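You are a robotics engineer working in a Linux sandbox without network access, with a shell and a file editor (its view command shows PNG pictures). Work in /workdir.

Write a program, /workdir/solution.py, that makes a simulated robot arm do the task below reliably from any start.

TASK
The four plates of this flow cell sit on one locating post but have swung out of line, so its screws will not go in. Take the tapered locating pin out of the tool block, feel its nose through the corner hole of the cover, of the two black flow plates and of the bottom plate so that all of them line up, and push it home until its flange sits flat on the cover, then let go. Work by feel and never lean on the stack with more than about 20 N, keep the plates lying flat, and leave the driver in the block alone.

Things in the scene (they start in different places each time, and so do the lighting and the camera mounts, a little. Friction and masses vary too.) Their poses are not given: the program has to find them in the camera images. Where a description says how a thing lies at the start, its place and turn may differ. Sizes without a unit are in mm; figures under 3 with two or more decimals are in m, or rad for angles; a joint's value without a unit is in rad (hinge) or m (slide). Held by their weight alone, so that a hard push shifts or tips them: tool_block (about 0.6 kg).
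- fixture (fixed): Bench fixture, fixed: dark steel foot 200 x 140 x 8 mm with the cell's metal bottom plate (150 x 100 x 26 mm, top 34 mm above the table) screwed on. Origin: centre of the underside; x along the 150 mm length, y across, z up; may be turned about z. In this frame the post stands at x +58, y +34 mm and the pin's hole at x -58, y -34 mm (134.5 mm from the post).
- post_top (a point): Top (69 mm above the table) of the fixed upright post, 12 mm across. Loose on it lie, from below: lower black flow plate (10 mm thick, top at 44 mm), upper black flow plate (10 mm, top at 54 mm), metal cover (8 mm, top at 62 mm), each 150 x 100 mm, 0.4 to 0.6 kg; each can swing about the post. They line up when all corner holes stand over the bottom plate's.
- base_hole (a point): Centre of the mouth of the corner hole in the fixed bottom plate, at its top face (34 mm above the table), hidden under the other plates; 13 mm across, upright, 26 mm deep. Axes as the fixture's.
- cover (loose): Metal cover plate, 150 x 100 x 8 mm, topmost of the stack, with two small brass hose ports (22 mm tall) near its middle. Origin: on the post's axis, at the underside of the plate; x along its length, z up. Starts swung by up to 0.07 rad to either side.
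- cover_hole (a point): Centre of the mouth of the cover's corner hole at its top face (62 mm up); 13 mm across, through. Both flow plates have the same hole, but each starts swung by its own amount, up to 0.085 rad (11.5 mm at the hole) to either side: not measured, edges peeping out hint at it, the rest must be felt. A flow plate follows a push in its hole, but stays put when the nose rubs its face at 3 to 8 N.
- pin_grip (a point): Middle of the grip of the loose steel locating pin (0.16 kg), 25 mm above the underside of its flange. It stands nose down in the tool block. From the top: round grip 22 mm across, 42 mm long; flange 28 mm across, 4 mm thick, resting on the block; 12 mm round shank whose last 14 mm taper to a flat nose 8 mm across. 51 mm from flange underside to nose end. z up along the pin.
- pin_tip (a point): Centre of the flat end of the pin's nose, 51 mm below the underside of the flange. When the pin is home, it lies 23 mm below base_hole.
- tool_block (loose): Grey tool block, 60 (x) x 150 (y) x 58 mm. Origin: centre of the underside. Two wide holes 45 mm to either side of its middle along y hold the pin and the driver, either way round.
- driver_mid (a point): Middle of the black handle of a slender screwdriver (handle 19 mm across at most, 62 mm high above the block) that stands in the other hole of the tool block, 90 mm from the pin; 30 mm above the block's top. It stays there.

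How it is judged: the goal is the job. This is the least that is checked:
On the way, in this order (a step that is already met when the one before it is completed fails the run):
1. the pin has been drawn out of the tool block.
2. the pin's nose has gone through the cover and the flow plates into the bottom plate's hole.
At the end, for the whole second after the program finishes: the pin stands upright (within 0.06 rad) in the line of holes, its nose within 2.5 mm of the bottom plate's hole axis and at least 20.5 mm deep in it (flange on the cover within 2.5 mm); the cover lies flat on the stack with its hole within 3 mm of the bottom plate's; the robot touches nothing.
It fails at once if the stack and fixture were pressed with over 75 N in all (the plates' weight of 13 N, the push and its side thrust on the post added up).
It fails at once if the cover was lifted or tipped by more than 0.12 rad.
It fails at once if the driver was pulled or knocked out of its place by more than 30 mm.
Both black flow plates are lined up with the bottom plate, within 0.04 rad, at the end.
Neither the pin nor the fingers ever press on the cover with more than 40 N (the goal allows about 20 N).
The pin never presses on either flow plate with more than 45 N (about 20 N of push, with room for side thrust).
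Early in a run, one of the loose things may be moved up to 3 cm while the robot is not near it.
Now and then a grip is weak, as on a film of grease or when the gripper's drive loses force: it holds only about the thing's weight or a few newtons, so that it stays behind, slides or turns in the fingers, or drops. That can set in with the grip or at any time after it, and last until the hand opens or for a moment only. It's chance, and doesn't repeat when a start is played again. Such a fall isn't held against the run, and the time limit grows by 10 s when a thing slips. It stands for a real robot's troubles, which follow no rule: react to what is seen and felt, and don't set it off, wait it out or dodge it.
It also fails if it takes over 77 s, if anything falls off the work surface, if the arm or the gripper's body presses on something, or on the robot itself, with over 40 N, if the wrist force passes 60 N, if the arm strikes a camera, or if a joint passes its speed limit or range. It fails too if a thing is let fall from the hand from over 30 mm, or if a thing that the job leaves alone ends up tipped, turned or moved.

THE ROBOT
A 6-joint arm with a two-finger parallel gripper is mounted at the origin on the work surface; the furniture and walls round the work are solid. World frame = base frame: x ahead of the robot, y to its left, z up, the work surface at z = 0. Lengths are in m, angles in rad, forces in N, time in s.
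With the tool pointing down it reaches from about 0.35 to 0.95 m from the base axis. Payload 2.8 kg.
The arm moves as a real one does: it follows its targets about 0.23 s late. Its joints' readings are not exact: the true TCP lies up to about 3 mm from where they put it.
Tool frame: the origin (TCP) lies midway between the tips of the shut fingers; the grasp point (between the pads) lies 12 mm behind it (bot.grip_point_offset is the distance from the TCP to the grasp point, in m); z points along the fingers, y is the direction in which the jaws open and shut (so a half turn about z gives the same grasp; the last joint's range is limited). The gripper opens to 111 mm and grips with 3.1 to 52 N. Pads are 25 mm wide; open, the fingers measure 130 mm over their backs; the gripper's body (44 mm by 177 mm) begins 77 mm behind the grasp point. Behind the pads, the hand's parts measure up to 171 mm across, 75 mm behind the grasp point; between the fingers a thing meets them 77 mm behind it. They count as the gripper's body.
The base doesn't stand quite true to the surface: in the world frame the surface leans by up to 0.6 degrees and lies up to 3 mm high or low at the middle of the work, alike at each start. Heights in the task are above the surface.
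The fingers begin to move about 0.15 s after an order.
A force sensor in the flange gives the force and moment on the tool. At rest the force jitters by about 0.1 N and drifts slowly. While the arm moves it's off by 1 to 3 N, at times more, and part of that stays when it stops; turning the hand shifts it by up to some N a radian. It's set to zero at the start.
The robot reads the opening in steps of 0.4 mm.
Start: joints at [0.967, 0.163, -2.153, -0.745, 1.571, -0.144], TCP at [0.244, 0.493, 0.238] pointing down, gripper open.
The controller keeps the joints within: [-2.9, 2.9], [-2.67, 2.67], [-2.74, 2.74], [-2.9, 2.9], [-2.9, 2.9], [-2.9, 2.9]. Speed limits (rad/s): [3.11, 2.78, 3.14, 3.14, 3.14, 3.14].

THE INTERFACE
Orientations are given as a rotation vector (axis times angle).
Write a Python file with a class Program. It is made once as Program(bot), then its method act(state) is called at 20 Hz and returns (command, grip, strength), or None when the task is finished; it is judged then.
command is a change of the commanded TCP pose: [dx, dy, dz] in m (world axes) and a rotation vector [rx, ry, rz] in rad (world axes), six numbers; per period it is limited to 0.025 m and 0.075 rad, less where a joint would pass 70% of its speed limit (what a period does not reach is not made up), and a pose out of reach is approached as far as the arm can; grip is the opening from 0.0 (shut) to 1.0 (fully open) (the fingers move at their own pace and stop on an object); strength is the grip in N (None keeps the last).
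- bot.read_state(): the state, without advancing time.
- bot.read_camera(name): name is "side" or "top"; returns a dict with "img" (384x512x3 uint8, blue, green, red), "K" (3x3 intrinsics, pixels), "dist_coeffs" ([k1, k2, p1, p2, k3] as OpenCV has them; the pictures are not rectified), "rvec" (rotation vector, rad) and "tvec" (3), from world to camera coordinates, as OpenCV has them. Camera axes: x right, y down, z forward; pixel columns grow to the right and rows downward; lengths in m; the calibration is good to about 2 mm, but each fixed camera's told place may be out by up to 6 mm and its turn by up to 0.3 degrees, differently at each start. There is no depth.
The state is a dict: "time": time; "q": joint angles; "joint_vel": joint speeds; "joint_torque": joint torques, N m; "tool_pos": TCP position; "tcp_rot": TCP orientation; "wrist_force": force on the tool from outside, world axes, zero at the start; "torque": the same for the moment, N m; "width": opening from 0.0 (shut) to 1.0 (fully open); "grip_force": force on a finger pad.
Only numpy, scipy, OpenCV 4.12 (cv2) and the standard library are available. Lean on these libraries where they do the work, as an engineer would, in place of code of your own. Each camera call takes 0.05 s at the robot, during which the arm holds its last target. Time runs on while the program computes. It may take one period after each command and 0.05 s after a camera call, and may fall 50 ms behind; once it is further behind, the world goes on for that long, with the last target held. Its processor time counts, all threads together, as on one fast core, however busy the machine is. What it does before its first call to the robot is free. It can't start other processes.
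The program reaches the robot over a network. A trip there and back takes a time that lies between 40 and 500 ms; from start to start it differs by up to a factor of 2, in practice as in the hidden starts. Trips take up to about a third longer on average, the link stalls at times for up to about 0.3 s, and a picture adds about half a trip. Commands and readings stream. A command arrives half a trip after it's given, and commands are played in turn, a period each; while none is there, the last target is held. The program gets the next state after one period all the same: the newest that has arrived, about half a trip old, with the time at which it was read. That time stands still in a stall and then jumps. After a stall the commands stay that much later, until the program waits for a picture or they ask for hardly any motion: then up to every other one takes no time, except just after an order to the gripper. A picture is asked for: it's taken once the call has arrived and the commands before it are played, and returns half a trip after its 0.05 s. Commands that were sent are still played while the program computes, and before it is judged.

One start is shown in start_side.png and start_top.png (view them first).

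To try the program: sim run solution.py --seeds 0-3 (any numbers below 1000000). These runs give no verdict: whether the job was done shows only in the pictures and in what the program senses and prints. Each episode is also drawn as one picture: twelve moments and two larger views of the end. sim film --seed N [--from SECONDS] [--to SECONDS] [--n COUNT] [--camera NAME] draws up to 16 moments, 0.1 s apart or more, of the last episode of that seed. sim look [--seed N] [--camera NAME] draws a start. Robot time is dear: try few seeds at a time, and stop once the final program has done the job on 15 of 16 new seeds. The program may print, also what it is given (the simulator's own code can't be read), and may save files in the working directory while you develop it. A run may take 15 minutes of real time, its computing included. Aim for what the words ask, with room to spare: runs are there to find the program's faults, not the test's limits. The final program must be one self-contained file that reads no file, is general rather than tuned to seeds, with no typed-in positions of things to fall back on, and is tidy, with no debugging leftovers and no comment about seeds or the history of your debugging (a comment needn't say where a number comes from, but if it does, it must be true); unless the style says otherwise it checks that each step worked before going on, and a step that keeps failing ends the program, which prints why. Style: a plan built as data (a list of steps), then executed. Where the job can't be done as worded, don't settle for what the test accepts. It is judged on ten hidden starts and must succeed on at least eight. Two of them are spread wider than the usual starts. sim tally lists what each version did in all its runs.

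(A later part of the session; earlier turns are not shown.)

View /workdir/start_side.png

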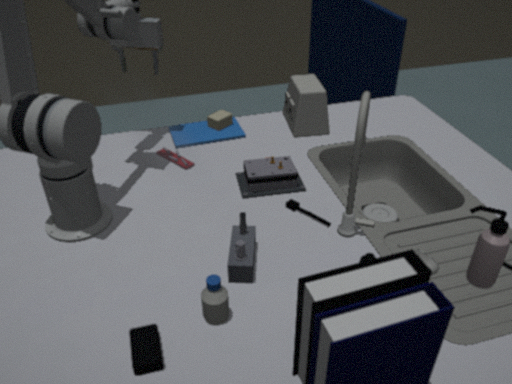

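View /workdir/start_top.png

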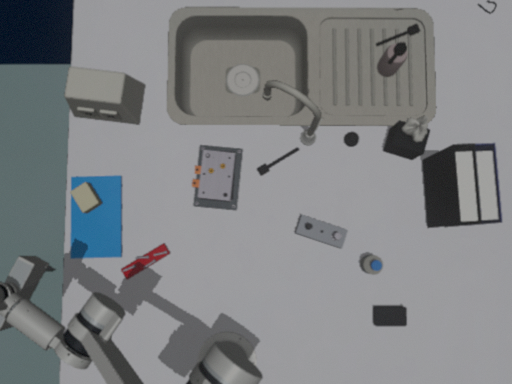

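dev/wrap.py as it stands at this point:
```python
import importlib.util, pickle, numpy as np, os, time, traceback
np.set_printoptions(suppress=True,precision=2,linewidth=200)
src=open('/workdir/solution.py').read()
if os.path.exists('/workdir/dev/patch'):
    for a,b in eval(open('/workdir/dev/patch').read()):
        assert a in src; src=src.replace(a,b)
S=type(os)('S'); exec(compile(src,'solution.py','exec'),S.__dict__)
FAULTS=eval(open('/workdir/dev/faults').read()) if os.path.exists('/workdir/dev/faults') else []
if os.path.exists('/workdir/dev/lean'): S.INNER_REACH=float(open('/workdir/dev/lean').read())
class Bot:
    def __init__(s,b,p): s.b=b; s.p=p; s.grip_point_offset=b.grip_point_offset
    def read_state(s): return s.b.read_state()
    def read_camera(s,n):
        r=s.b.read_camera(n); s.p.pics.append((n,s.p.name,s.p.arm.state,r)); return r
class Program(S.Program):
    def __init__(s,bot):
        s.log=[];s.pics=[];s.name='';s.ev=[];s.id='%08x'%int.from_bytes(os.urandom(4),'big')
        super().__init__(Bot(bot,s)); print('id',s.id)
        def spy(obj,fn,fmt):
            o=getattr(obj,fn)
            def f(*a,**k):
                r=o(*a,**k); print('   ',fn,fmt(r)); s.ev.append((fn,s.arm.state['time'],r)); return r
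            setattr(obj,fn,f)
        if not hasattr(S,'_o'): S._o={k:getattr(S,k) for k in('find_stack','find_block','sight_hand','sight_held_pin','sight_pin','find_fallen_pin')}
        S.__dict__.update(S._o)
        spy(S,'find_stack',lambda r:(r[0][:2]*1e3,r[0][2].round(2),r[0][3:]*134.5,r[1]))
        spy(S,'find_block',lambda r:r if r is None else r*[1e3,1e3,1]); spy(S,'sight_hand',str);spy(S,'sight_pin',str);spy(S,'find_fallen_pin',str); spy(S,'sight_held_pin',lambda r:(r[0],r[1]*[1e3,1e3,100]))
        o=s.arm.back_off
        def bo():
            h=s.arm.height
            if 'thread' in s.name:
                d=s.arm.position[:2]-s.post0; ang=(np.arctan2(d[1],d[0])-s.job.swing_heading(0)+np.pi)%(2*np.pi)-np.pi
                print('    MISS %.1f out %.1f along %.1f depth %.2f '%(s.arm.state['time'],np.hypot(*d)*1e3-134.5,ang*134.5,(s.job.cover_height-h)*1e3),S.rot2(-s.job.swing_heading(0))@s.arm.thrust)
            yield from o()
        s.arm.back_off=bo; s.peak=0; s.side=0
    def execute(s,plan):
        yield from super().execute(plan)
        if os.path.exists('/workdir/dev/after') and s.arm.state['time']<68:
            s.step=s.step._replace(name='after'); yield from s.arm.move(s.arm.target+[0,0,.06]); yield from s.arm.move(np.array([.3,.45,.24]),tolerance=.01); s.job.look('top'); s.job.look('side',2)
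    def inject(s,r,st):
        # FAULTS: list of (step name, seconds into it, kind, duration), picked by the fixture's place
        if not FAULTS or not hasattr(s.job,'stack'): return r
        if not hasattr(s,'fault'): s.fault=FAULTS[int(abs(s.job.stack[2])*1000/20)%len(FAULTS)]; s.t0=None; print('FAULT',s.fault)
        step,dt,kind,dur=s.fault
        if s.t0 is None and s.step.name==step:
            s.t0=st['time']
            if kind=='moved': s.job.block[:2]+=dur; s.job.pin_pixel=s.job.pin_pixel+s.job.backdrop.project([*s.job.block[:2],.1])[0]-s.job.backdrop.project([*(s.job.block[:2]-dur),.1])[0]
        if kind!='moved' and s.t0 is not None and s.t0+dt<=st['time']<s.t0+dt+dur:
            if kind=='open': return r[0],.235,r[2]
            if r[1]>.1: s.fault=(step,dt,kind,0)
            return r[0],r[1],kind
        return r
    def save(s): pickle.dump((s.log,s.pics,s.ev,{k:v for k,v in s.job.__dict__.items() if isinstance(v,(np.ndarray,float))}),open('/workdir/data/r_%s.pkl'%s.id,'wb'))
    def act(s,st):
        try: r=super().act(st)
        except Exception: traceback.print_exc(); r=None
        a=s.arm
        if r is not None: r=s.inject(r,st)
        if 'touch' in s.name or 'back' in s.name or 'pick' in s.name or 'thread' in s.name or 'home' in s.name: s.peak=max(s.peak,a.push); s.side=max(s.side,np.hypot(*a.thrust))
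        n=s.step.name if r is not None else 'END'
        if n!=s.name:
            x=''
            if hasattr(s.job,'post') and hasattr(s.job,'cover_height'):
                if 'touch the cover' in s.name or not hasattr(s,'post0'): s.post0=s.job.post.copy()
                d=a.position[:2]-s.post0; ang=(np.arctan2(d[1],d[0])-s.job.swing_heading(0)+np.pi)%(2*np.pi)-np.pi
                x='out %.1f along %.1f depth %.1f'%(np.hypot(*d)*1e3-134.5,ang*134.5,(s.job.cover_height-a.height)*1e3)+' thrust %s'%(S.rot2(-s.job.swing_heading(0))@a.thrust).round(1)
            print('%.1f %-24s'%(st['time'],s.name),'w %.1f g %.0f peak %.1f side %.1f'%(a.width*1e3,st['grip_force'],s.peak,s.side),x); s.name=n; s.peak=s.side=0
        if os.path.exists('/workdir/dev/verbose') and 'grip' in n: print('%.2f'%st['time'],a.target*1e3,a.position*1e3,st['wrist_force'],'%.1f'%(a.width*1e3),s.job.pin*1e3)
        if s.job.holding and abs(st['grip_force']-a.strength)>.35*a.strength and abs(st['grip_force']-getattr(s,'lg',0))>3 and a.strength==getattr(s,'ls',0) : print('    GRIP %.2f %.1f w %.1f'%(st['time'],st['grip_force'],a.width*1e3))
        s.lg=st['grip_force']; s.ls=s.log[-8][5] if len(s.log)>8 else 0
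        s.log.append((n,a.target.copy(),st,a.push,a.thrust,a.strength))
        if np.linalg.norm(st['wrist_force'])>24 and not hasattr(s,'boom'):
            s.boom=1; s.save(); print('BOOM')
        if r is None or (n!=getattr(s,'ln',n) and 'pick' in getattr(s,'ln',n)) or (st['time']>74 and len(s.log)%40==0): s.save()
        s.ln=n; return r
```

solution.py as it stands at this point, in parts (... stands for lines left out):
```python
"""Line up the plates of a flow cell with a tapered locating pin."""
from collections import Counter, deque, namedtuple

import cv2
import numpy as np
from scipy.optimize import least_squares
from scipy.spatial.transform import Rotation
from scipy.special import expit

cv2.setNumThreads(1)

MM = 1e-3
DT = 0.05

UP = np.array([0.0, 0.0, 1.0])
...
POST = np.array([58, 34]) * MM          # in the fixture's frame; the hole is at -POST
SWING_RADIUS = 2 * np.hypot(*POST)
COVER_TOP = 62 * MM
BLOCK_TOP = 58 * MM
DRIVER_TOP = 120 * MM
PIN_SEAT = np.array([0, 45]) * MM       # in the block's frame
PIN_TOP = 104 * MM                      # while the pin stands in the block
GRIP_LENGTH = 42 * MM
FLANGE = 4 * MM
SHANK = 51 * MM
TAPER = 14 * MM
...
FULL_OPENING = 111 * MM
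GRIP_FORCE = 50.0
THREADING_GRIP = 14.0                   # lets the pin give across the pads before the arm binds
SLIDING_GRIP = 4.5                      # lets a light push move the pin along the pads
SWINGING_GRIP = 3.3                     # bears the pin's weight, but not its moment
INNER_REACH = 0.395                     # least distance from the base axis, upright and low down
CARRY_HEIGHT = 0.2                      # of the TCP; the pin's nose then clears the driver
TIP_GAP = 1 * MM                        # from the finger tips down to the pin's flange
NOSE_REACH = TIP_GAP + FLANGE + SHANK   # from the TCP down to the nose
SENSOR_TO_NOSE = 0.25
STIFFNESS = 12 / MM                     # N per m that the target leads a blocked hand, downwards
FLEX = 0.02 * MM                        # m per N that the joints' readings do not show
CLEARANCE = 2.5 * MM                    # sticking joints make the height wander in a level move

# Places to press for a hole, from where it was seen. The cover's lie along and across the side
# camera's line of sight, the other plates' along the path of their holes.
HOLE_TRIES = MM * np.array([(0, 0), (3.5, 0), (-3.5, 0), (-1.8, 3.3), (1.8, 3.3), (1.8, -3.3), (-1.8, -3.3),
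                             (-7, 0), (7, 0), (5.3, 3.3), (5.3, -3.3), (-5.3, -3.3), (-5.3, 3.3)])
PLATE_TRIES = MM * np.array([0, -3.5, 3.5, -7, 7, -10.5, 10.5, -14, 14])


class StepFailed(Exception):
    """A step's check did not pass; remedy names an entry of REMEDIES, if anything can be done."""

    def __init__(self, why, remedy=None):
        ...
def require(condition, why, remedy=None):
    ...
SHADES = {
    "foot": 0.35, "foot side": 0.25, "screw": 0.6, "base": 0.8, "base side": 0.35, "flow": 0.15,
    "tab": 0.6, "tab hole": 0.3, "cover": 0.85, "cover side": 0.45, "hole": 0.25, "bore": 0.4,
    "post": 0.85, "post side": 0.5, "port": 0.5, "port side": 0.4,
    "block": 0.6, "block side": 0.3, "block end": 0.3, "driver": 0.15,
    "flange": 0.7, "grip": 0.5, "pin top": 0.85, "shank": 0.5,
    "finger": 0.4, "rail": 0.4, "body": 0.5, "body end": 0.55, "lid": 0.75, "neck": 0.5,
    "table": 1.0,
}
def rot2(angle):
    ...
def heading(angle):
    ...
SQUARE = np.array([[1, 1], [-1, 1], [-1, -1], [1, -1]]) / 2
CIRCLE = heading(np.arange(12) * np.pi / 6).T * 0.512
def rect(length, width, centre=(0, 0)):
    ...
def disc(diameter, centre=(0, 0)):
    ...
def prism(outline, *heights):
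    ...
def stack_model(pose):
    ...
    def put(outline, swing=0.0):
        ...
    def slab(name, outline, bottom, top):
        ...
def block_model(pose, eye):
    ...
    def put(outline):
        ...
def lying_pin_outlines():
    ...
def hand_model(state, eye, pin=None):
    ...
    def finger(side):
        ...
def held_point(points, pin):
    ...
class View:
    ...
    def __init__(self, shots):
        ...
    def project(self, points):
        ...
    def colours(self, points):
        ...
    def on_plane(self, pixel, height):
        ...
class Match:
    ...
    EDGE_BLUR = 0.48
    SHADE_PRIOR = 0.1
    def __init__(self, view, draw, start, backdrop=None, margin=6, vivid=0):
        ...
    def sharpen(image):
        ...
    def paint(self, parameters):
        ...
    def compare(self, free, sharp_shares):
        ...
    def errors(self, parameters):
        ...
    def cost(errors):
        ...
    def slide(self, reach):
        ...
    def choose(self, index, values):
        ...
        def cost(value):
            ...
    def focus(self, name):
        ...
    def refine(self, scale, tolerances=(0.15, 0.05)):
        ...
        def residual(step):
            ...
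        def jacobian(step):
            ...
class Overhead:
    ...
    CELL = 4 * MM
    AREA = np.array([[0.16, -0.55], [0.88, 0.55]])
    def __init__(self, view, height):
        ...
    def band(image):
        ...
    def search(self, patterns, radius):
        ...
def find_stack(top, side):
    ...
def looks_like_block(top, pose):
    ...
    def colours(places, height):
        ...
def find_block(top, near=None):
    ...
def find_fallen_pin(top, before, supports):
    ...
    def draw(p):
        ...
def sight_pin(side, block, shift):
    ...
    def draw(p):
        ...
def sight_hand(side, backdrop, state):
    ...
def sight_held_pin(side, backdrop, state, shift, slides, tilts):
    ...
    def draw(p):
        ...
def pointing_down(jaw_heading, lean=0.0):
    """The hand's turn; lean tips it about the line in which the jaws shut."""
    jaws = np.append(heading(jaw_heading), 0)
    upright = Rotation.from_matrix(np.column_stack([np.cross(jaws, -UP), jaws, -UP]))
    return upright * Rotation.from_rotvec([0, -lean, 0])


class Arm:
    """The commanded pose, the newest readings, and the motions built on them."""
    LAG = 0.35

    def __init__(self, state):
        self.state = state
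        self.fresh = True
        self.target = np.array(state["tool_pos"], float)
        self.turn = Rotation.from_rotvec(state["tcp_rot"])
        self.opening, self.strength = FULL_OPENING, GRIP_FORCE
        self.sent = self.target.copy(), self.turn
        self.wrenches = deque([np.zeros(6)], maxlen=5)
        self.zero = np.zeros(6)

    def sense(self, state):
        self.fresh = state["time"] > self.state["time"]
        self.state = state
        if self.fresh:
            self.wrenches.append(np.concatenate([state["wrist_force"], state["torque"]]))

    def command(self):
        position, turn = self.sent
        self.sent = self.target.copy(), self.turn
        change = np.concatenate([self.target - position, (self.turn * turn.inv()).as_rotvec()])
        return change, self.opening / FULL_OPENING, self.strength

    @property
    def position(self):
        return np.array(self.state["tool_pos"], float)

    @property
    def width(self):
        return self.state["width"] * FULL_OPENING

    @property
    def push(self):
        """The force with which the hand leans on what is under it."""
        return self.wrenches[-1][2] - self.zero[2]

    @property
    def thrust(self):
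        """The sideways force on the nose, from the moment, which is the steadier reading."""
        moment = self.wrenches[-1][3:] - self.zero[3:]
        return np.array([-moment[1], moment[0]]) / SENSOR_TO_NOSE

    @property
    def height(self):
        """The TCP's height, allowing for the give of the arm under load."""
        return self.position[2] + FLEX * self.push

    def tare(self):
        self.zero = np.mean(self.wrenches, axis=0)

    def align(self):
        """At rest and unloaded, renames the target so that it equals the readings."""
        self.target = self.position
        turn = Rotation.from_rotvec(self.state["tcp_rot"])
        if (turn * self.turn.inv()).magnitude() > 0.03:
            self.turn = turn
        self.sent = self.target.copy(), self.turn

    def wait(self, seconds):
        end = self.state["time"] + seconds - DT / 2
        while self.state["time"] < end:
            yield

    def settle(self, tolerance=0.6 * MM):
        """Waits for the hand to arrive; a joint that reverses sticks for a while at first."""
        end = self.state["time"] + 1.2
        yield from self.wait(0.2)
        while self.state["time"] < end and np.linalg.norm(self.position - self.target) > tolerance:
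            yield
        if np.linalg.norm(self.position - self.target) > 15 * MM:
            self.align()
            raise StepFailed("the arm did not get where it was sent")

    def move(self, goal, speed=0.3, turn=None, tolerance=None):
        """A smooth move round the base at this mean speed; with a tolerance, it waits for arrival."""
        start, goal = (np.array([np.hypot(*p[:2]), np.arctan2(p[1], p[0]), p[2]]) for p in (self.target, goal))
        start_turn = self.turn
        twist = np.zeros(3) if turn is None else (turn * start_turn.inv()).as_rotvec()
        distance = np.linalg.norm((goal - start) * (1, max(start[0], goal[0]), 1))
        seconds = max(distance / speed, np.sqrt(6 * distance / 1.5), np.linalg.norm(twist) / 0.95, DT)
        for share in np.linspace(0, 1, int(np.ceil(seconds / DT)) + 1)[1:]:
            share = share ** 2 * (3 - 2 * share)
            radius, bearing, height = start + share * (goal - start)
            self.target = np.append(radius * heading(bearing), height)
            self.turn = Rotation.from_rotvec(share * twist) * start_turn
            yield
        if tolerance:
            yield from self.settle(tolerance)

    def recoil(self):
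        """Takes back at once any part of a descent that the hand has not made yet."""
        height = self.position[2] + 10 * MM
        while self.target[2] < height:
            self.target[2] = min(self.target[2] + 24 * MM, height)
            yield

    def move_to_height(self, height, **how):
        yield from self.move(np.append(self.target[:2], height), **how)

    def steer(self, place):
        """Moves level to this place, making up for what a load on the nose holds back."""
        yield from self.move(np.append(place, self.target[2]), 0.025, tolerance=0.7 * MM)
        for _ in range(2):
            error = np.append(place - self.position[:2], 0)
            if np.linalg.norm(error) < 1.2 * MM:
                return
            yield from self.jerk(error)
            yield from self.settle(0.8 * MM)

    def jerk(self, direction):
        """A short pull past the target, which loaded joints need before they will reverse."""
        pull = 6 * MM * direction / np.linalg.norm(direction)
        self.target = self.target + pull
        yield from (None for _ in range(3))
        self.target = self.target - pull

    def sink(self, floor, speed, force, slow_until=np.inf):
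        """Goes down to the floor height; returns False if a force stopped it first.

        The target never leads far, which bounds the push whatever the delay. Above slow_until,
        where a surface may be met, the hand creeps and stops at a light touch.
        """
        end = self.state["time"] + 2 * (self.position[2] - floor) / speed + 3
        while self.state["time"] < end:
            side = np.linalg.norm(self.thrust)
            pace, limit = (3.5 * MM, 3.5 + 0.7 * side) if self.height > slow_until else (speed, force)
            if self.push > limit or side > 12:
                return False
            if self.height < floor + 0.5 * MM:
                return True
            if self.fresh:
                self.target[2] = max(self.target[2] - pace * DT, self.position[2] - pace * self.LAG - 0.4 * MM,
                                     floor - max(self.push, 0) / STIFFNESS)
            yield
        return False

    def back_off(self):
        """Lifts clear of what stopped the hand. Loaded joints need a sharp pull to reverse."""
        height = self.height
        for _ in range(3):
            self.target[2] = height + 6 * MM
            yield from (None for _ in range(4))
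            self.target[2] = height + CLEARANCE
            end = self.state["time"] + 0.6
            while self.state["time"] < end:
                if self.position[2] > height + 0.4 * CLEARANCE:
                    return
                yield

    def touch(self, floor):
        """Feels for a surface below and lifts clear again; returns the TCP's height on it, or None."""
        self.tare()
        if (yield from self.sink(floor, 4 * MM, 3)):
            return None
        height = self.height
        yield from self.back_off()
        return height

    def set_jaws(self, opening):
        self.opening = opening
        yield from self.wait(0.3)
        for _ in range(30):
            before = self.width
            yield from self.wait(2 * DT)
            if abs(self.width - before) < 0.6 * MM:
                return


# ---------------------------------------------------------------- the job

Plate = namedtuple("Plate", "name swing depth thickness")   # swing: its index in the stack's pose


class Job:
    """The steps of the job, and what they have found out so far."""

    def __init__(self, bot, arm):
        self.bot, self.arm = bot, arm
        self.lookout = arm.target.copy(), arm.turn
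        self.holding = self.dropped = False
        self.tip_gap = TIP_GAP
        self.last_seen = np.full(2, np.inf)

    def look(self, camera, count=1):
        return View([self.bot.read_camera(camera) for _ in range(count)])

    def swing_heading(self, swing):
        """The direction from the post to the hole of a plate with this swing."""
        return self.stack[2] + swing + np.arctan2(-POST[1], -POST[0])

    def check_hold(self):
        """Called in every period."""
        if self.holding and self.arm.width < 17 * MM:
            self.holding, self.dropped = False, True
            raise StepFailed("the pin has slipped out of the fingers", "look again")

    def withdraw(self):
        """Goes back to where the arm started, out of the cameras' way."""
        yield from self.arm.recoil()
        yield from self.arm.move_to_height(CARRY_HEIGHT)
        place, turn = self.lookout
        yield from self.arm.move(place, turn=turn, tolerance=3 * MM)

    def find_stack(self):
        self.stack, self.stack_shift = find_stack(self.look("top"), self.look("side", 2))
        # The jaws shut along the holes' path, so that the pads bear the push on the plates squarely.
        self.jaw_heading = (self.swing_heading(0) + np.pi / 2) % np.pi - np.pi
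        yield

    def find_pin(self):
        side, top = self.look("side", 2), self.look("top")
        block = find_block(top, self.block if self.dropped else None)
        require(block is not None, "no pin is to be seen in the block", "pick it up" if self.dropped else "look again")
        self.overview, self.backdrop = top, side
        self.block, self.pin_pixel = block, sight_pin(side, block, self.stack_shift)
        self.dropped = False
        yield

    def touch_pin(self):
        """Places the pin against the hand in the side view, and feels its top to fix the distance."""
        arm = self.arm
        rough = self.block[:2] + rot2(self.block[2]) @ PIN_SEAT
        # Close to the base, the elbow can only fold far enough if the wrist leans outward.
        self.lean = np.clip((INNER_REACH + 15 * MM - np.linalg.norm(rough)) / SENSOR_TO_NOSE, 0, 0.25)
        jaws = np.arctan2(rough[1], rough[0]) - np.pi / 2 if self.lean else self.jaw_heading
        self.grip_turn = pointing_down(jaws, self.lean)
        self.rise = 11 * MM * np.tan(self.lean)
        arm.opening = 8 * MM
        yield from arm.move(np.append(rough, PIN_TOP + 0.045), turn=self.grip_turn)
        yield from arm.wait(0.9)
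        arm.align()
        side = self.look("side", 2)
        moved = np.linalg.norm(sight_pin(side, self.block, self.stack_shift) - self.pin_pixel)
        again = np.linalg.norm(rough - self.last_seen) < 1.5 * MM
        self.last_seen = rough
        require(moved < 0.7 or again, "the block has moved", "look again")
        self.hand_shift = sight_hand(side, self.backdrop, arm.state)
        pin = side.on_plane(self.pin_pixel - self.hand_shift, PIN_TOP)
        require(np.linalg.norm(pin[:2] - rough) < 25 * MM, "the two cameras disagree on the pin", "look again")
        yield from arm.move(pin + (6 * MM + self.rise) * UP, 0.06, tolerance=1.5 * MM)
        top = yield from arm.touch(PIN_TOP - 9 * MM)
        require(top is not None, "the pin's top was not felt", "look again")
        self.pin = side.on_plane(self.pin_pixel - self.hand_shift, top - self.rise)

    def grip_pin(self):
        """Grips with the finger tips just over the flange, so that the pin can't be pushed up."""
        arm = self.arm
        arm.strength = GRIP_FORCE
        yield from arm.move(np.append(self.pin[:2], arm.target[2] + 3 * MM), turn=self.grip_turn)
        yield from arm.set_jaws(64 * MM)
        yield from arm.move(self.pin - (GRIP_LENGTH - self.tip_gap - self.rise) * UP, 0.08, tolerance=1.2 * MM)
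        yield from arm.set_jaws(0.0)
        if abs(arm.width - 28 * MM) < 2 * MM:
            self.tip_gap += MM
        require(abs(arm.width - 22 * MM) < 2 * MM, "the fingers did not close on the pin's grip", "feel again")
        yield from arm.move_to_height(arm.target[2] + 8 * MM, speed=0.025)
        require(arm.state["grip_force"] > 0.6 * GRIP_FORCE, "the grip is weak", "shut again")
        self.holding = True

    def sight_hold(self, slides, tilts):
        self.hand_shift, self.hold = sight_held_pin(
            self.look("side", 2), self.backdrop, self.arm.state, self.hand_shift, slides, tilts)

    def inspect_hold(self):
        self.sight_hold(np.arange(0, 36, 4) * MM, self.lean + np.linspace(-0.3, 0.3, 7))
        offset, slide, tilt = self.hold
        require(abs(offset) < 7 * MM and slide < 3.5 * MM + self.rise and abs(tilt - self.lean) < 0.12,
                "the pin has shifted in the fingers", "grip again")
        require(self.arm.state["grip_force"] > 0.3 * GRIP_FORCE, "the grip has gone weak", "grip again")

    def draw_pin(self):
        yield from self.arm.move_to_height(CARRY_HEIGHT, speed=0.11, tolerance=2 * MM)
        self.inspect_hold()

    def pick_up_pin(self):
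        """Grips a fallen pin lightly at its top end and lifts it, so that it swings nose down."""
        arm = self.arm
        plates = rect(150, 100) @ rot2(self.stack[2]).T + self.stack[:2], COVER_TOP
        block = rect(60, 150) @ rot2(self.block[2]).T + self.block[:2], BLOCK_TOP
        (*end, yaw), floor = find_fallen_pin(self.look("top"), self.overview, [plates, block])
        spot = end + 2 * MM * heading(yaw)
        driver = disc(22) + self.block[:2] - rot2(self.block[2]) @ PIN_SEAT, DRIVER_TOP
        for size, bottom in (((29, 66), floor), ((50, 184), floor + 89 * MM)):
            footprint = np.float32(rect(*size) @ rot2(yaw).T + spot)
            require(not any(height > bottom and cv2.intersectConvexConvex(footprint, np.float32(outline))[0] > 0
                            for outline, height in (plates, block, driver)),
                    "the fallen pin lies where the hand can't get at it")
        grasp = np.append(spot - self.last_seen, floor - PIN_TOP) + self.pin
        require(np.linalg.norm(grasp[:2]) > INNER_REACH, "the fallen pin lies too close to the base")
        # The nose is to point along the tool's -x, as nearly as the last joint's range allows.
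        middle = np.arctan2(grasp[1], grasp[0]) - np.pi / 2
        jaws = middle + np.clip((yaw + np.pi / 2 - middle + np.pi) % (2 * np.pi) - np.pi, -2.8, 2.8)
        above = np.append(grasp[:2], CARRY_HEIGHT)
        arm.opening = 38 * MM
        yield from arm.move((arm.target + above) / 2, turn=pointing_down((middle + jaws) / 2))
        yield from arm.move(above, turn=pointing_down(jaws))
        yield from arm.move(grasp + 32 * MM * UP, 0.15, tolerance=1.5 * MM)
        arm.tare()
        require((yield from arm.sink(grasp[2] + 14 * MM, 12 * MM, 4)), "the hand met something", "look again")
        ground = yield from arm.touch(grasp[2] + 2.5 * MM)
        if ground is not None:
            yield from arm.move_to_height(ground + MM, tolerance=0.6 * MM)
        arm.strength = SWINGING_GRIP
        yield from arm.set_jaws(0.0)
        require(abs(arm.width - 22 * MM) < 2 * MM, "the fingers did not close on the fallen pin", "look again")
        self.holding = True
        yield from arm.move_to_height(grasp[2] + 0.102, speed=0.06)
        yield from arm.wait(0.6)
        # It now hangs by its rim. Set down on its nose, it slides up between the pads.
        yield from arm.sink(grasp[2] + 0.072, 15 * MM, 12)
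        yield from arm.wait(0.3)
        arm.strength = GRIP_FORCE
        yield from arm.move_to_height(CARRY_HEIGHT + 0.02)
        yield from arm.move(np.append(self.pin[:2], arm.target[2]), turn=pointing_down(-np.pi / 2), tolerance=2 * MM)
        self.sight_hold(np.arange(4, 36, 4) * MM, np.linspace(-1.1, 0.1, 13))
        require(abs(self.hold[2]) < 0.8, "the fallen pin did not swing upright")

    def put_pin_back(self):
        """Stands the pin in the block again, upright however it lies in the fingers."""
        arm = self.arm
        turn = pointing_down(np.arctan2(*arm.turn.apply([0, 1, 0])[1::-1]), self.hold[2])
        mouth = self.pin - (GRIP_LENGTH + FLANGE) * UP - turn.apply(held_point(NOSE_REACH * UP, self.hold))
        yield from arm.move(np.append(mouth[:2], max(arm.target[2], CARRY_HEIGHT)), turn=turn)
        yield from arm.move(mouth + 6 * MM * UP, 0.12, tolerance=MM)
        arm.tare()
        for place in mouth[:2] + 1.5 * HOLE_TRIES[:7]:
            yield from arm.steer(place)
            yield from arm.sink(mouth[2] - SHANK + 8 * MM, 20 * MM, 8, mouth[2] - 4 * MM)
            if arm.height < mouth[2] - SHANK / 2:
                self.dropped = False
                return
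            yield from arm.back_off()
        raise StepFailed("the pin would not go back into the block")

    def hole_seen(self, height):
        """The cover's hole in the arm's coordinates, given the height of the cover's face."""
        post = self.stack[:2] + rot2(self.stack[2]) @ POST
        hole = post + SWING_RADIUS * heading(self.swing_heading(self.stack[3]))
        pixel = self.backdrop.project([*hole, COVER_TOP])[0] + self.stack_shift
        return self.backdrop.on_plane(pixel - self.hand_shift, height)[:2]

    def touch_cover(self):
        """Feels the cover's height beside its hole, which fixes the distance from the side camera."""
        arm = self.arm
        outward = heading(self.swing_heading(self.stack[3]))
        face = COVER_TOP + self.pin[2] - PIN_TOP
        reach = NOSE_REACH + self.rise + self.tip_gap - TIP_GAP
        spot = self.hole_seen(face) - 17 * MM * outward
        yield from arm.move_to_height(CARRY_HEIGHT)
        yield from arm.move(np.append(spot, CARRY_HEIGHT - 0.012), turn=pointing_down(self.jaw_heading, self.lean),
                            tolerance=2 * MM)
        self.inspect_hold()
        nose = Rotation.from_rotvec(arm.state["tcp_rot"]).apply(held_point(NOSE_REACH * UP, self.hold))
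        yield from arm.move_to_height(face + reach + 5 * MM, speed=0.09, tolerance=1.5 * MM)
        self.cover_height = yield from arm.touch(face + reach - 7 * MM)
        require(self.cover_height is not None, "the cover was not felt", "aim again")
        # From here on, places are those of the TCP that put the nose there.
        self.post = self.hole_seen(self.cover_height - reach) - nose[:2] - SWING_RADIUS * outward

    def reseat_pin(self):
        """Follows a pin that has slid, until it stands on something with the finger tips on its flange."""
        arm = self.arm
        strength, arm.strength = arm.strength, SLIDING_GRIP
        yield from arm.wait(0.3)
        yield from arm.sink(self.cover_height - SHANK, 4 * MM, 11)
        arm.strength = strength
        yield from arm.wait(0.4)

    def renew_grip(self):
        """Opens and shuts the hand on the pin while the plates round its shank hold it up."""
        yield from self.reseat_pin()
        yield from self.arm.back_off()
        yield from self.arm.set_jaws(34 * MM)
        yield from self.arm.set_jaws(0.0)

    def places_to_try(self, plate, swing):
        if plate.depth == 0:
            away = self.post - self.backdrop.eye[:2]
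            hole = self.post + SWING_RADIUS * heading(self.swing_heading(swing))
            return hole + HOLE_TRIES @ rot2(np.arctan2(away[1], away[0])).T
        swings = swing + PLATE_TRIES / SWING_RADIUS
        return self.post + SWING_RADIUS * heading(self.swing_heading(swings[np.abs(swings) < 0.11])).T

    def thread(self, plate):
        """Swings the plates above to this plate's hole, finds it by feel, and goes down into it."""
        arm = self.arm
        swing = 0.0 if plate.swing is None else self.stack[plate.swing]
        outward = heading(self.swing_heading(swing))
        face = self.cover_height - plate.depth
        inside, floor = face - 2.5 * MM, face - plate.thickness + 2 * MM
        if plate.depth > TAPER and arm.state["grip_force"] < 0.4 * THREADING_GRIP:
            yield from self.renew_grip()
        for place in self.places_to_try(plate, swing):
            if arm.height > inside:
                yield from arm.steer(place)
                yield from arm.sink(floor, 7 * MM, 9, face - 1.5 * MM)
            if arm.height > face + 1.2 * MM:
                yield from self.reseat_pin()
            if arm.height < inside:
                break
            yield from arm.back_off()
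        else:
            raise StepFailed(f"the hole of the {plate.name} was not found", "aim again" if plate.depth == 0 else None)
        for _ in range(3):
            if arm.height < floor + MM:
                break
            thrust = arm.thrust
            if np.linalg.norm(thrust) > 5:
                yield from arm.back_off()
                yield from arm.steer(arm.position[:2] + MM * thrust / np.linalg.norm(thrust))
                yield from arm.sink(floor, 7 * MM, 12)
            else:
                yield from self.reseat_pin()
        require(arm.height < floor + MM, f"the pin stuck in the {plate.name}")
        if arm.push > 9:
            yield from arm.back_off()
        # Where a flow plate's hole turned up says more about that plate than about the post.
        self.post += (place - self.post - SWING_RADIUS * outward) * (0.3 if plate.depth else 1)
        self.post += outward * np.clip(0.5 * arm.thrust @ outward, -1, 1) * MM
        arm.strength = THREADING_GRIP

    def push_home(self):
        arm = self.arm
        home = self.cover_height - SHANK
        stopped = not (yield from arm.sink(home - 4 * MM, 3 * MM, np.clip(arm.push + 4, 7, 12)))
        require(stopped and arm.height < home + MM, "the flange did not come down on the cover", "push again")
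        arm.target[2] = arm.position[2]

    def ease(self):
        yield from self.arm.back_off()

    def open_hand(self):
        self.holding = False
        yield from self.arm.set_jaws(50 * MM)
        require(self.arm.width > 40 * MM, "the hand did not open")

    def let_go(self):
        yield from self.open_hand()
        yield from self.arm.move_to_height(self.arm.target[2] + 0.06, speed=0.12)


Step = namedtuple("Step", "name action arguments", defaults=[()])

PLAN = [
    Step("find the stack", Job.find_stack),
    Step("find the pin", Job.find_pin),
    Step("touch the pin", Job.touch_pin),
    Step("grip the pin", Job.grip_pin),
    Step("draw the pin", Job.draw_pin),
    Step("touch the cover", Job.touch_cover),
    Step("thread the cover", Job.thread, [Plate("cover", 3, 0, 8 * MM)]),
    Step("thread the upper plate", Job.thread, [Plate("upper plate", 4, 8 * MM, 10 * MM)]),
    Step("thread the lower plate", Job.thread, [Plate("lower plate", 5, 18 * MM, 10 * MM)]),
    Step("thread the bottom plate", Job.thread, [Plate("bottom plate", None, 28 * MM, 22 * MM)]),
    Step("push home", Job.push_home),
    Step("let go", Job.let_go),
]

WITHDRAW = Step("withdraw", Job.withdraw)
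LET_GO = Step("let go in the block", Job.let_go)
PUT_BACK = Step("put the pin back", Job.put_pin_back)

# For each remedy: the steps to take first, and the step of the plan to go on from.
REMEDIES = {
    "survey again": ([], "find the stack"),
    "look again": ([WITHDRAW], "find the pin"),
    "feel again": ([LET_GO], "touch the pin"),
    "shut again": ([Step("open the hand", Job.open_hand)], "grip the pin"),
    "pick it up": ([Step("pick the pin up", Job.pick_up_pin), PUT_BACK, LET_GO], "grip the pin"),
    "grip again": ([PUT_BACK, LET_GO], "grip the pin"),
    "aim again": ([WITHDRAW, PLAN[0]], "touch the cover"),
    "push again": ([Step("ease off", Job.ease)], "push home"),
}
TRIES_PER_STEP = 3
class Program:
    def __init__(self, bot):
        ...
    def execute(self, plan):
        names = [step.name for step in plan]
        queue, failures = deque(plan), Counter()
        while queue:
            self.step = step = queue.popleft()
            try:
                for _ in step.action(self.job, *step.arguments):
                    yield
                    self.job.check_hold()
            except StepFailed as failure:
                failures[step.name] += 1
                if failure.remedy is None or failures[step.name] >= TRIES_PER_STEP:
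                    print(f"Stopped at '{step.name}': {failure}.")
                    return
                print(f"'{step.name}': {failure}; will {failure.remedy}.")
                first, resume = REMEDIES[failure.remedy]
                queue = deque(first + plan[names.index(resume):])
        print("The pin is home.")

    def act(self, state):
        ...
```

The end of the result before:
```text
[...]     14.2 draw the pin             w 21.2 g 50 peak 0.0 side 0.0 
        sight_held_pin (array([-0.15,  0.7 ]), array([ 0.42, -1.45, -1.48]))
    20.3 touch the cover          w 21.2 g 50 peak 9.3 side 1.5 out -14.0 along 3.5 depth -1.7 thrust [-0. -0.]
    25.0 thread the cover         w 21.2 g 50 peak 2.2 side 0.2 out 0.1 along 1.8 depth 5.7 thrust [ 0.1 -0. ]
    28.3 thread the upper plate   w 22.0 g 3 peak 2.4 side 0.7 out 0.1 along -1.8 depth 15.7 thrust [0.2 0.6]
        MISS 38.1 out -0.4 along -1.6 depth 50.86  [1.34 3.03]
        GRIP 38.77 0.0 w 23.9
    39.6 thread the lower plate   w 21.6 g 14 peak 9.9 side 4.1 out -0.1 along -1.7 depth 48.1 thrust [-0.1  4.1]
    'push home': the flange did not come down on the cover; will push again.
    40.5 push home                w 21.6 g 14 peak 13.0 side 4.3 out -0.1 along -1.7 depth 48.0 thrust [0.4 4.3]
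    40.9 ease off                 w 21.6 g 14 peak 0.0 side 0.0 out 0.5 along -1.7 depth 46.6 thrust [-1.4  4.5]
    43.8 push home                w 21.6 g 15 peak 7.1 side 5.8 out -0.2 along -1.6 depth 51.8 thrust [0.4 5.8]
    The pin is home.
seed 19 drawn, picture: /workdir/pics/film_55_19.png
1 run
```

```bash
cd /workdir && python3 - <<'E'
s=open('solution.py').read()
def rep(a,b):
    global s
    assert s.count(a)==1,a
    s=s.replace(a,b)
rep('''"""Line up the plates of a flow cell with a tapered locating pin."""
''','''"""Line up the plates of a flow cell with a tapered locating pin.

Painted models are fitted to the pictures to find the stack and the tool block. The hand is placed
against them in the side view, and heights are taken by touch. The pin then goes down one plate at
a time: it swings the plates it is already in over the next hole, and presses lightly until it sinks.
PLAN lists the steps; REMEDIES says what is done when a step's check fails.
"""
''')
rep("""MM = 1e-3
DT = 0.05

UP""","""MM = 1e-3
DT = 0.05
UP""")
rep("""# Places to press for a hole, from where it was seen. The cover's lie along and across the side
# camera's line of sight, the other plates' along the path of their holes.
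HOLE_TRIES = MM * np.array([(0, 0), (3.5, 0), (-3.5, 0), (-1.8, 3.3), (1.8, 3.3), (1.8, -3.3), (-1.8, -3.3),
                             (-7, 0), (7, 0), (5.3, 3.3), (5.3, -3.3), (-5.3, -3.3), (-5.3, 3.3)])
""","""# Where to press for a hole, measured from where it is expected: for an open hole along and across
# the side camera's line of sight, for a hidden one along the path on which it swings.
HOLE_TRIES = MM * np.array([(0, 0), (3.5, 0), (-3.5, 0), (-1.8, 3.3), (1.8, 3.3), (1.8, -3.3), (-1.8, -3.3),
                            (-7, 0), (7, 0), (5.3, 3.3), (5.3, -3.3), (-5.3, -3.3), (-5.3, 3.3)])
""")
rep("abs(offset) < 7 * MM and slide < 3.5 * MM + self.rise and abs(tilt - self.lean) < 0.12","abs(offset) < 9 * MM and slide < 3.5 * MM + self.rise and abs(tilt - self.lean) < 0.2")
rep('''([Step("ease off", Job.ease)], "push home")''','''([Step("reseat the pin", Job.reseat_pin), Step("ease off", Job.ease)], "push home")''')
rep("self.step = step = queue.popleft()","step = queue.popleft()")
rep('''        self.holding = self.dropped = False
        self.tip_gap = TIP_GAP
        self.last_seen = np.full(2, np.inf)
''','''        self.holding = self.dropped = False
        self.overview = self.backdrop = None            # top and side view, without the hand
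        self.stack = self.block = None                  # poses by the top camera
        self.stack_shift = self.hand_shift = None       # pixels by which the side camera sees them off
        self.pin_pixel = None                           # the pin's top in the side view
        self.pin_seen = np.full(2, np.inf)              # its place by the top camera
        self.pin = None                                 # its place in the arm's coordinates
        self.jaw_heading = self.grip_turn = None
        self.lean = self.rise = 0.0                     # the hand's lean, and what it adds to the TCP's height
        self.tip_gap = TIP_GAP
        self.hold = None                                # the pin's (offset, slide, tilt) in the fingers
        self.cover_height = self.post = None            # of the TCP, with the nose on the cover or the post
''')
s=s.replace("self.last_seen","self.pin_seen")
rep('''        arm.target[2] = arm.position[2]

''','''        arm.target[2] = arm.position[2]
        print(f"The flange stopped with the nose {(self.cover_height - arm.height) / MM:.1f} mm below the cover's top.")

''')
rep("        # From here on, places are those of the TCP that put the nose there.\n","")
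rep('''    def draw_pin(self):
''','''    def draw_pin(self):
        """Lifts the pin out of the block, and looks at how it lies in the fingers."""
''')
rep('''    def push_home(self):
''','''    def push_home(self):
        """Goes down until something stops the pin, which has to be at the shank's full length."""
''')
rep('''        """Grips a fallen pin lightly''','''        """Grips a fallen pin lightly''')
open('solution.py','w').write(s)
w=open('dev/wrap.py').read()
w=w.replace("""        yield from super().execute(plan)
""","""        g=super().execute(plan)
        for _ in g:
            s.step=g.gi_frame.f_locals['step']; yield
""")
open('dev/wrap.py','w').write(w)
E
python3 -m pyflakes solution.py 2>&1 | head; awk 'length>120{print FILENAME": "FNR": "length}' solution.py; sed -n '/^class Job/,$p' solution.py
```

```text
class Job:
    """The steps of the job, and what they have found out so far."""

    def __init__(self, bot, arm):
        self.bot, self.arm = bot, arm
        self.lookout = arm.target.copy(), arm.turn
        self.holding = self.dropped = False
        self.overview = self.backdrop = None            # top and side view, without the hand
        self.stack = self.block = None                  # poses by the top camera
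        self.stack_shift = self.hand_shift = None       # pixels by which the side camera sees them off
        self.pin_pixel = None                           # the pin's top in the side view
        self.pin_seen = np.full(2, np.inf)              # its place by the top camera
        self.pin = None                                 # its place in the arm's coordinates
        self.jaw_heading = self.grip_turn = None
        self.lean = self.rise = 0.0                     # the hand's lean, and what it adds to the TCP's height
        self.tip_gap = TIP_GAP
        self.hold = None                                # the pin's (offset, slide, tilt) in the fingers
        self.cover_height = self.post = None            # of the TCP, with the nose on the cover or the post

    def look(self, camera, count=1):
        return View([self.bot.read_camera(camera) for _ in range(count)])

    def swing_heading(self, swing):
        """The direction from the post to the hole of a plate with this swing."""
        return self.stack[2] + swing + np.arctan2(-POST[1], -POST[0])

    def check_hold(self):
        """Called in every period."""
        if self.holding and self.arm.width < 17 * MM:
            self.holding, self.dropped = False, True
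            raise StepFailed("the pin has slipped out of the fingers", "look again")

    def withdraw(self):
        """Goes back to where the arm started, out of the cameras' way."""
        yield from self.arm.recoil()
        yield from self.arm.move_to_height(CARRY_HEIGHT)
        place, turn = self.lookout
        yield from self.arm.move(place, turn=turn, tolerance=3 * MM)

    def find_stack(self):
        self.stack, self.stack_shift = find_stack(self.look("top"), self.look("side", 2))
        # The jaws shut along the holes' path, so that the pads bear the push on the plates squarely.
        self.jaw_heading = (self.swing_heading(0) + np.pi / 2) % np.pi - np.pi
        yield

    def find_pin(self):
        side, top = self.look("side", 2), self.look("top")
        block = find_block(top, self.block if self.dropped else None)
        require(block is not None, "no pin is to be seen in the block", "pick it up" if self.dropped else "look again")
        self.overview, self.backdrop = top, side
        self.block, self.pin_pixel = block, sight_pin(side, block, self.stack_shift)
        self.dropped = False
        yield

    def touch_pin(self):
        """Places the pin against the hand in the side view, and feels its top to fix the distance."""
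        arm = self.arm
        rough = self.block[:2] + rot2(self.block[2]) @ PIN_SEAT
        # Close to the base, the elbow can only fold far enough if the wrist leans outward.
        self.lean = np.clip((INNER_REACH + 15 * MM - np.linalg.norm(rough)) / SENSOR_TO_NOSE, 0, 0.25)
        jaws = np.arctan2(rough[1], rough[0]) - np.pi / 2 if self.lean else self.jaw_heading
        self.grip_turn = pointing_down(jaws, self.lean)
        self.rise = 11 * MM * np.tan(self.lean)
        arm.opening = 8 * MM
        yield from arm.move(np.append(rough, PIN_TOP + 0.045), turn=self.grip_turn)
        yield from arm.wait(0.9)
        arm.align()
        side = self.look("side", 2)
        moved = np.linalg.norm(sight_pin(side, self.block, self.stack_shift) - self.pin_pixel)
        again = np.linalg.norm(rough - self.pin_seen) < 1.5 * MM
        self.pin_seen = rough
        require(moved < 0.7 or again, "the block has moved", "look again")
        self.hand_shift = sight_hand(side, self.backdrop, arm.state)
        pin = side.on_plane(self.pin_pixel - self.hand_shift, PIN_TOP)
        require(np.linalg.norm(pin[:2] - rough) < 25 * MM, "the two cameras disagree on the pin", "look again")
        yield from arm.move(pin + (6 * MM + self.rise) * UP, 0.06, tolerance=1.5 * MM)
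        top = yield from arm.touch(PIN_TOP - 9 * MM)
        require(top is not None, "the pin's top was not felt", "look again")
        self.pin = side.on_plane(self.pin_pixel - self.hand_shift, top - self.rise)

    def grip_pin(self):
        """Grips with the finger tips just over the flange, so that the pin can't be pushed up."""
        arm = self.arm
        arm.strength = GRIP_FORCE
        yield from arm.move(np.append(self.pin[:2], arm.target[2] + 3 * MM), turn=self.grip_turn)
        yield from arm.set_jaws(64 * MM)
        yield from arm.move(self.pin - (GRIP_LENGTH - self.tip_gap - self.rise) * UP, 0.08, tolerance=1.2 * MM)
        yield from arm.set_jaws(0.0)
        if abs(arm.width - 28 * MM) < 2 * MM:
            self.tip_gap += MM
        require(abs(arm.width - 22 * MM) < 2 * MM, "the fingers did not close on the pin's grip", "feel again")
        yield from arm.move_to_height(arm.target[2] + 8 * MM, speed=0.025)
        require(arm.state["grip_force"] > 0.6 * GRIP_FORCE, "the grip is weak", "shut again")
        self.holding = True

    def sight_hold(self, slides, tilts):
        self.hand_shift, self.hold = sight_held_pin(
            self.look("side", 2), self.backdrop, self.arm.state, self.hand_shift, slides, tilts)

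    def inspect_hold(self):
        self.sight_hold(np.arange(0, 36, 4) * MM, self.lean + np.linspace(-0.3, 0.3, 7))
        offset, slide, tilt = self.hold
        require(abs(offset) < 9 * MM and slide < 3.5 * MM + self.rise and abs(tilt - self.lean) < 0.2,
                "the pin has shifted in the fingers", "grip again")
        require(self.arm.state["grip_force"] > 0.3 * GRIP_FORCE, "the grip has gone weak", "grip again")

    def draw_pin(self):
        """Lifts the pin out of the block, and looks at how it lies in the fingers."""
        yield from self.arm.move_to_height(CARRY_HEIGHT, speed=0.11, tolerance=2 * MM)
        self.inspect_hold()

    def pick_up_pin(self):
        """Grips a fallen pin lightly at its top end and lifts it, so that it swings nose down."""
        arm = self.arm
        plates = rect(150, 100) @ rot2(self.stack[2]).T + self.stack[:2], COVER_TOP
        block = rect(60, 150) @ rot2(self.block[2]).T + self.block[:2], BLOCK_TOP
        (*end, yaw), floor = find_fallen_pin(self.look("top"), self.overview, [plates, block])
        spot = end + 2 * MM * heading(yaw)
        driver = disc(22) + self.block[:2] - rot2(self.block[2]) @ PIN_SEAT, DRIVER_TOP
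        for size, bottom in (((29, 66), floor), ((50, 184), floor + 89 * MM)):
            footprint = np.float32(rect(*size) @ rot2(yaw).T + spot)
            require(not any(height > bottom and cv2.intersectConvexConvex(footprint, np.float32(outline))[0] > 0
                            for outline, height in (plates, block, driver)),
                    "the fallen pin lies where the hand can't get at it")
        grasp = np.append(spot - self.pin_seen, floor - PIN_TOP) + self.pin
        require(np.linalg.norm(grasp[:2]) > INNER_REACH, "the fallen pin lies too close to the base")
        # The nose is to point along the tool's -x, as nearly as the last joint's range allows.
        middle = np.arctan2(grasp[1], grasp[0]) - np.pi / 2
        jaws = middle + np.clip((yaw + np.pi / 2 - middle + np.pi) % (2 * np.pi) - np.pi, -2.8, 2.8)
        above = np.append(grasp[:2], CARRY_HEIGHT)
        arm.opening = 38 * MM
        yield from arm.move((arm.target + above) / 2, turn=pointing_down((middle + jaws) / 2))
        yield from arm.move(above, turn=pointing_down(jaws))
        yield from arm.move(grasp + 32 * MM * UP, 0.15, tolerance=1.5 * MM)
        arm.tare()
        require((yield from arm.sink(grasp[2] + 14 * MM, 12 * MM, 4)), "the hand met something", "look again")
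        ground = yield from arm.touch(grasp[2] + 2.5 * MM)
        if ground is not None:
            yield from arm.move_to_height(ground + MM, tolerance=0.6 * MM)
        arm.strength = SWINGING_GRIP
        yield from arm.set_jaws(0.0)
        require(abs(arm.width - 22 * MM) < 2 * MM, "the fingers did not close on the fallen pin", "look again")
        self.holding = True
        yield from arm.move_to_height(grasp[2] + 0.102, speed=0.06)
        yield from arm.wait(0.6)
        # It now hangs by its rim. Set down on its nose, it slides up between the pads.
        yield from arm.sink(grasp[2] + 0.072, 15 * MM, 12)
        yield from arm.wait(0.3)
        arm.strength = GRIP_FORCE
        yield from arm.move_to_height(CARRY_HEIGHT + 0.02)
        yield from arm.move(np.append(self.pin[:2], arm.target[2]), turn=pointing_down(-np.pi / 2), tolerance=2 * MM)
        self.sight_hold(np.arange(4, 36, 4) * MM, np.linspace(-1.1, 0.1, 13))
        require(abs(self.hold[2]) < 0.8, "the fallen pin did not swing upright")

    def put_pin_back(self):
        """Stands the pin in the block again, upright however it lies in the fingers."""
        arm = self.arm
        turn = pointing_down(np.arctan2(*arm.turn.apply([0, 1, 0])[1::-1]), self.hold[2])
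        mouth = self.pin - (GRIP_LENGTH + FLANGE) * UP - turn.apply(held_point(NOSE_REACH * UP, self.hold))
        yield from arm.move(np.append(mouth[:2], max(arm.target[2], CARRY_HEIGHT)), turn=turn)
        yield from arm.move(mouth + 6 * MM * UP, 0.12, tolerance=MM)
        arm.tare()
        for place in mouth[:2] + 1.5 * HOLE_TRIES[:7]:
            yield from arm.steer(place)
            yield from arm.sink(mouth[2] - SHANK + 8 * MM, 20 * MM, 8, mouth[2] - 4 * MM)
            if arm.height < mouth[2] - SHANK / 2:
                self.dropped = False
                return
            yield from arm.back_off()
        raise StepFailed("the pin would not go back into the block")

    def hole_seen(self, height):
        """The cover's hole in the arm's coordinates, given the height of the cover's face."""
        post = self.stack[:2] + rot2(self.stack[2]) @ POST
        hole = post + SWING_RADIUS * heading(self.swing_heading(self.stack[3]))
        pixel = self.backdrop.project([*hole, COVER_TOP])[0] + self.stack_shift
        return self.backdrop.on_plane(pixel - self.hand_shift, height)[:2]

    def touch_cover(self):
        """Feels the cover's height beside its hole, which fixes the distance from the side camera."""
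        arm = self.arm
        outward = heading(self.swing_heading(self.stack[3]))
        face = COVER_TOP + self.pin[2] - PIN_TOP
        reach = NOSE_REACH + self.rise + self.tip_gap - TIP_GAP
        spot = self.hole_seen(face) - 17 * MM * outward
        yield from arm.move_to_height(CARRY_HEIGHT)
        yield from arm.move(np.append(spot, CARRY_HEIGHT - 0.012), turn=pointing_down(self.jaw_heading, self.lean),
                            tolerance=2 * MM)
        self.inspect_hold()
        nose = Rotation.from_rotvec(arm.state["tcp_rot"]).apply(held_point(NOSE_REACH * UP, self.hold))
        yield from arm.move_to_height(face + reach + 5 * MM, speed=0.09, tolerance=1.5 * MM)
        self.cover_height = yield from arm.touch(face + reach - 7 * MM)
        require(self.cover_height is not None, "the cover was not felt", "aim again")
        self.post = self.hole_seen(self.cover_height - reach) - nose[:2] - SWING_RADIUS * outward

    def reseat_pin(self):
        """Follows a pin that has slid, until it stands on something with the finger tips on its flange."""
        arm = self.arm
        strength, arm.strength = arm.strength, SLIDING_GRIP
        yield from arm.wait(0.3)
        yield from arm.sink(self.cover_height - SHANK, 4 * MM, 11)
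        arm.strength = strength
        yield from arm.wait(0.4)

    def renew_grip(self):
        """Opens and shuts the hand on the pin while the plates round its shank hold it up."""
        yield from self.reseat_pin()
        yield from self.arm.back_off()
        yield from self.arm.set_jaws(34 * MM)
        yield from self.arm.set_jaws(0.0)

    def places_to_try(self, plate, swing):
        if plate.depth == 0:
            away = self.post - self.backdrop.eye[:2]
            hole = self.post + SWING_RADIUS * heading(self.swing_heading(swing))
            return hole + HOLE_TRIES @ rot2(np.arctan2(away[1], away[0])).T
        swings = swing + PLATE_TRIES / SWING_RADIUS
        return self.post + SWING_RADIUS * heading(self.swing_heading(swings[np.abs(swings) < 0.11])).T

    def thread(self, plate):
        """Swings the plates above to this plate's hole, finds it by feel, and goes down into it."""
        arm = self.arm
        swing = 0.0 if plate.swing is None else self.stack[plate.swing]
        outward = heading(self.swing_heading(swing))
        face = self.cover_height - plate.depth
        inside, floor = face - 2.5 * MM, face - plate.thickness + 2 * MM
        if plate.depth > TAPER and arm.state["grip_force"] < 0.4 * THREADING_GRIP:
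            yield from self.renew_grip()
        for place in self.places_to_try(plate, swing):
            if arm.height > inside:
                yield from arm.steer(place)
                yield from arm.sink(floor, 7 * MM, 9, face - 1.5 * MM)
            if arm.height > face + 1.2 * MM:
                yield from self.reseat_pin()
            if arm.height < inside:
                break
            yield from arm.back_off()
        else:
            raise StepFailed(f"the hole of the {plate.name} was not found", "aim again" if plate.depth == 0 else None)
        for _ in range(3):
            if arm.height < floor + MM:
                break
            thrust = arm.thrust
            if np.linalg.norm(thrust) > 5:
                yield from arm.back_off()
                yield from arm.steer(arm.position[:2] + MM * thrust / np.linalg.norm(thrust))
                yield from arm.sink(floor, 7 * MM, 12)
            else:
                yield from self.reseat_pin()
        require(arm.height < floor + MM, f"the pin stuck in the {plate.name}")
        if arm.push > 9:
            yield from arm.back_off()
        # Where a flow plate's hole turned up says more about that plate than about the post.
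        self.post += (place - self.post - SWING_RADIUS * outward) * (0.3 if plate.depth else 1)
        self.post += outward * np.clip(0.5 * arm.thrust @ outward, -1, 1) * MM
        arm.strength = THREADING_GRIP

    def push_home(self):
        """Goes down until something stops the pin, which has to be at the shank's full length."""
        arm = self.arm
        home = self.cover_height - SHANK
        stopped = not (yield from arm.sink(home - 4 * MM, 3 * MM, np.clip(arm.push + 4, 7, 12)))
        require(stopped and arm.height < home + MM, "the flange did not come down on the cover", "push again")
        arm.target[2] = arm.position[2]
        print(f"The flange stopped with the nose {(self.cover_height - arm.height) / MM:.1f} mm below the cover's top.")

    def ease(self):
        yield from self.arm.back_off()

    def open_hand(self):
        self.holding = False
        yield from self.arm.set_jaws(50 * MM)
        require(self.arm.width > 40 * MM, "the hand did not open")

    def let_go(self):
        yield from self.open_hand()
        yield from self.arm.move_to_height(self.arm.target[2] + 0.06, speed=0.12)


Step = namedtuple("Step", "name action arguments", defaults=[()])

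PLAN = [
    Step("find the stack", Job.find_stack),
    Step("find the pin", Job.find_pin),
    Step("touch the pin", Job.touch_pin),
    Step("grip the pin", Job.grip_pin),
    Step("draw the pin", Job.draw_pin),
    Step("touch the cover", Job.touch_cover),
    Step("thread the cover", Job.thread, [Plate("cover", 3, 0, 8 * MM)]),
    Step("thread the upper plate", Job.thread, [Plate("upper plate", 4, 8 * MM, 10 * MM)]),
    Step("thread the lower plate", Job.thread, [Plate("lower plate", 5, 18 * MM, 10 * MM)]),
    Step("thread the bottom plate", Job.thread, [Plate("bottom plate", None, 28 * MM, 22 * MM)]),
    Step("push home", Job.push_home),
    Step("let go", Job.let_go),
]

WITHDRAW = Step("withdraw", Job.withdraw)
LET_GO = Step("let go in the block", Job.let_go)
PUT_BACK = Step("put the pin back", Job.put_pin_back)

# For each remedy: the steps to take first, and the step of the plan to go on from.
REMEDIES = {
    "survey again": ([], "find the stack"),
    "look again": ([WITHDRAW], "find the pin"),
    "feel again": ([LET_GO], "touch the pin"),
    "shut again": ([Step("open the hand", Job.open_hand)], "grip the pin"),
    "pick it up": ([Step("pick the pin up", Job.pick_up_pin), PUT_BACK, LET_GO], "grip the pin"),
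    "grip again": ([PUT_BACK, LET_GO], "grip the pin"),
    "aim again": ([WITHDRAW, PLAN[0]], "touch the cover"),
    "push again": ([Step("reseat the pin", Job.reseat_pin), Step("ease off", Job.ease)], "push home"),
}
TRIES_PER_STEP = 3


class Program:
    def __init__(self, bot):
        self.arm = Arm(bot.read_state())
        self.job = Job(bot, self.arm)
        self.progress = self.execute(PLAN)

    def execute(self, plan):
        names = [step.name for step in plan]
        queue, failures = deque(plan), Counter()
        while queue:
            step = queue.popleft()
            try:
                for _ in step.action(self.job, *step.arguments):
                    yield
                    self.job.check_hold()
            except StepFailed as failure:
                failures[step.name] += 1
                if failure.remedy is None or failures[step.name] >= TRIES_PER_STEP:
                    print(f"Stopped at '{step.name}': {failure}.")
                    return
                print(f"'{step.name}': {failure}; will {failure.remedy}.")
                first, resume = REMEDIES[failure.remedy]
                queue = deque(first + plan[names.index(resume):])
        print("The pin is home.")

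    def act(self, state):
        self.arm.sense(state)
        if next(self.progress, "finished") == "finished":
            return None
        return self.arm.command()
```

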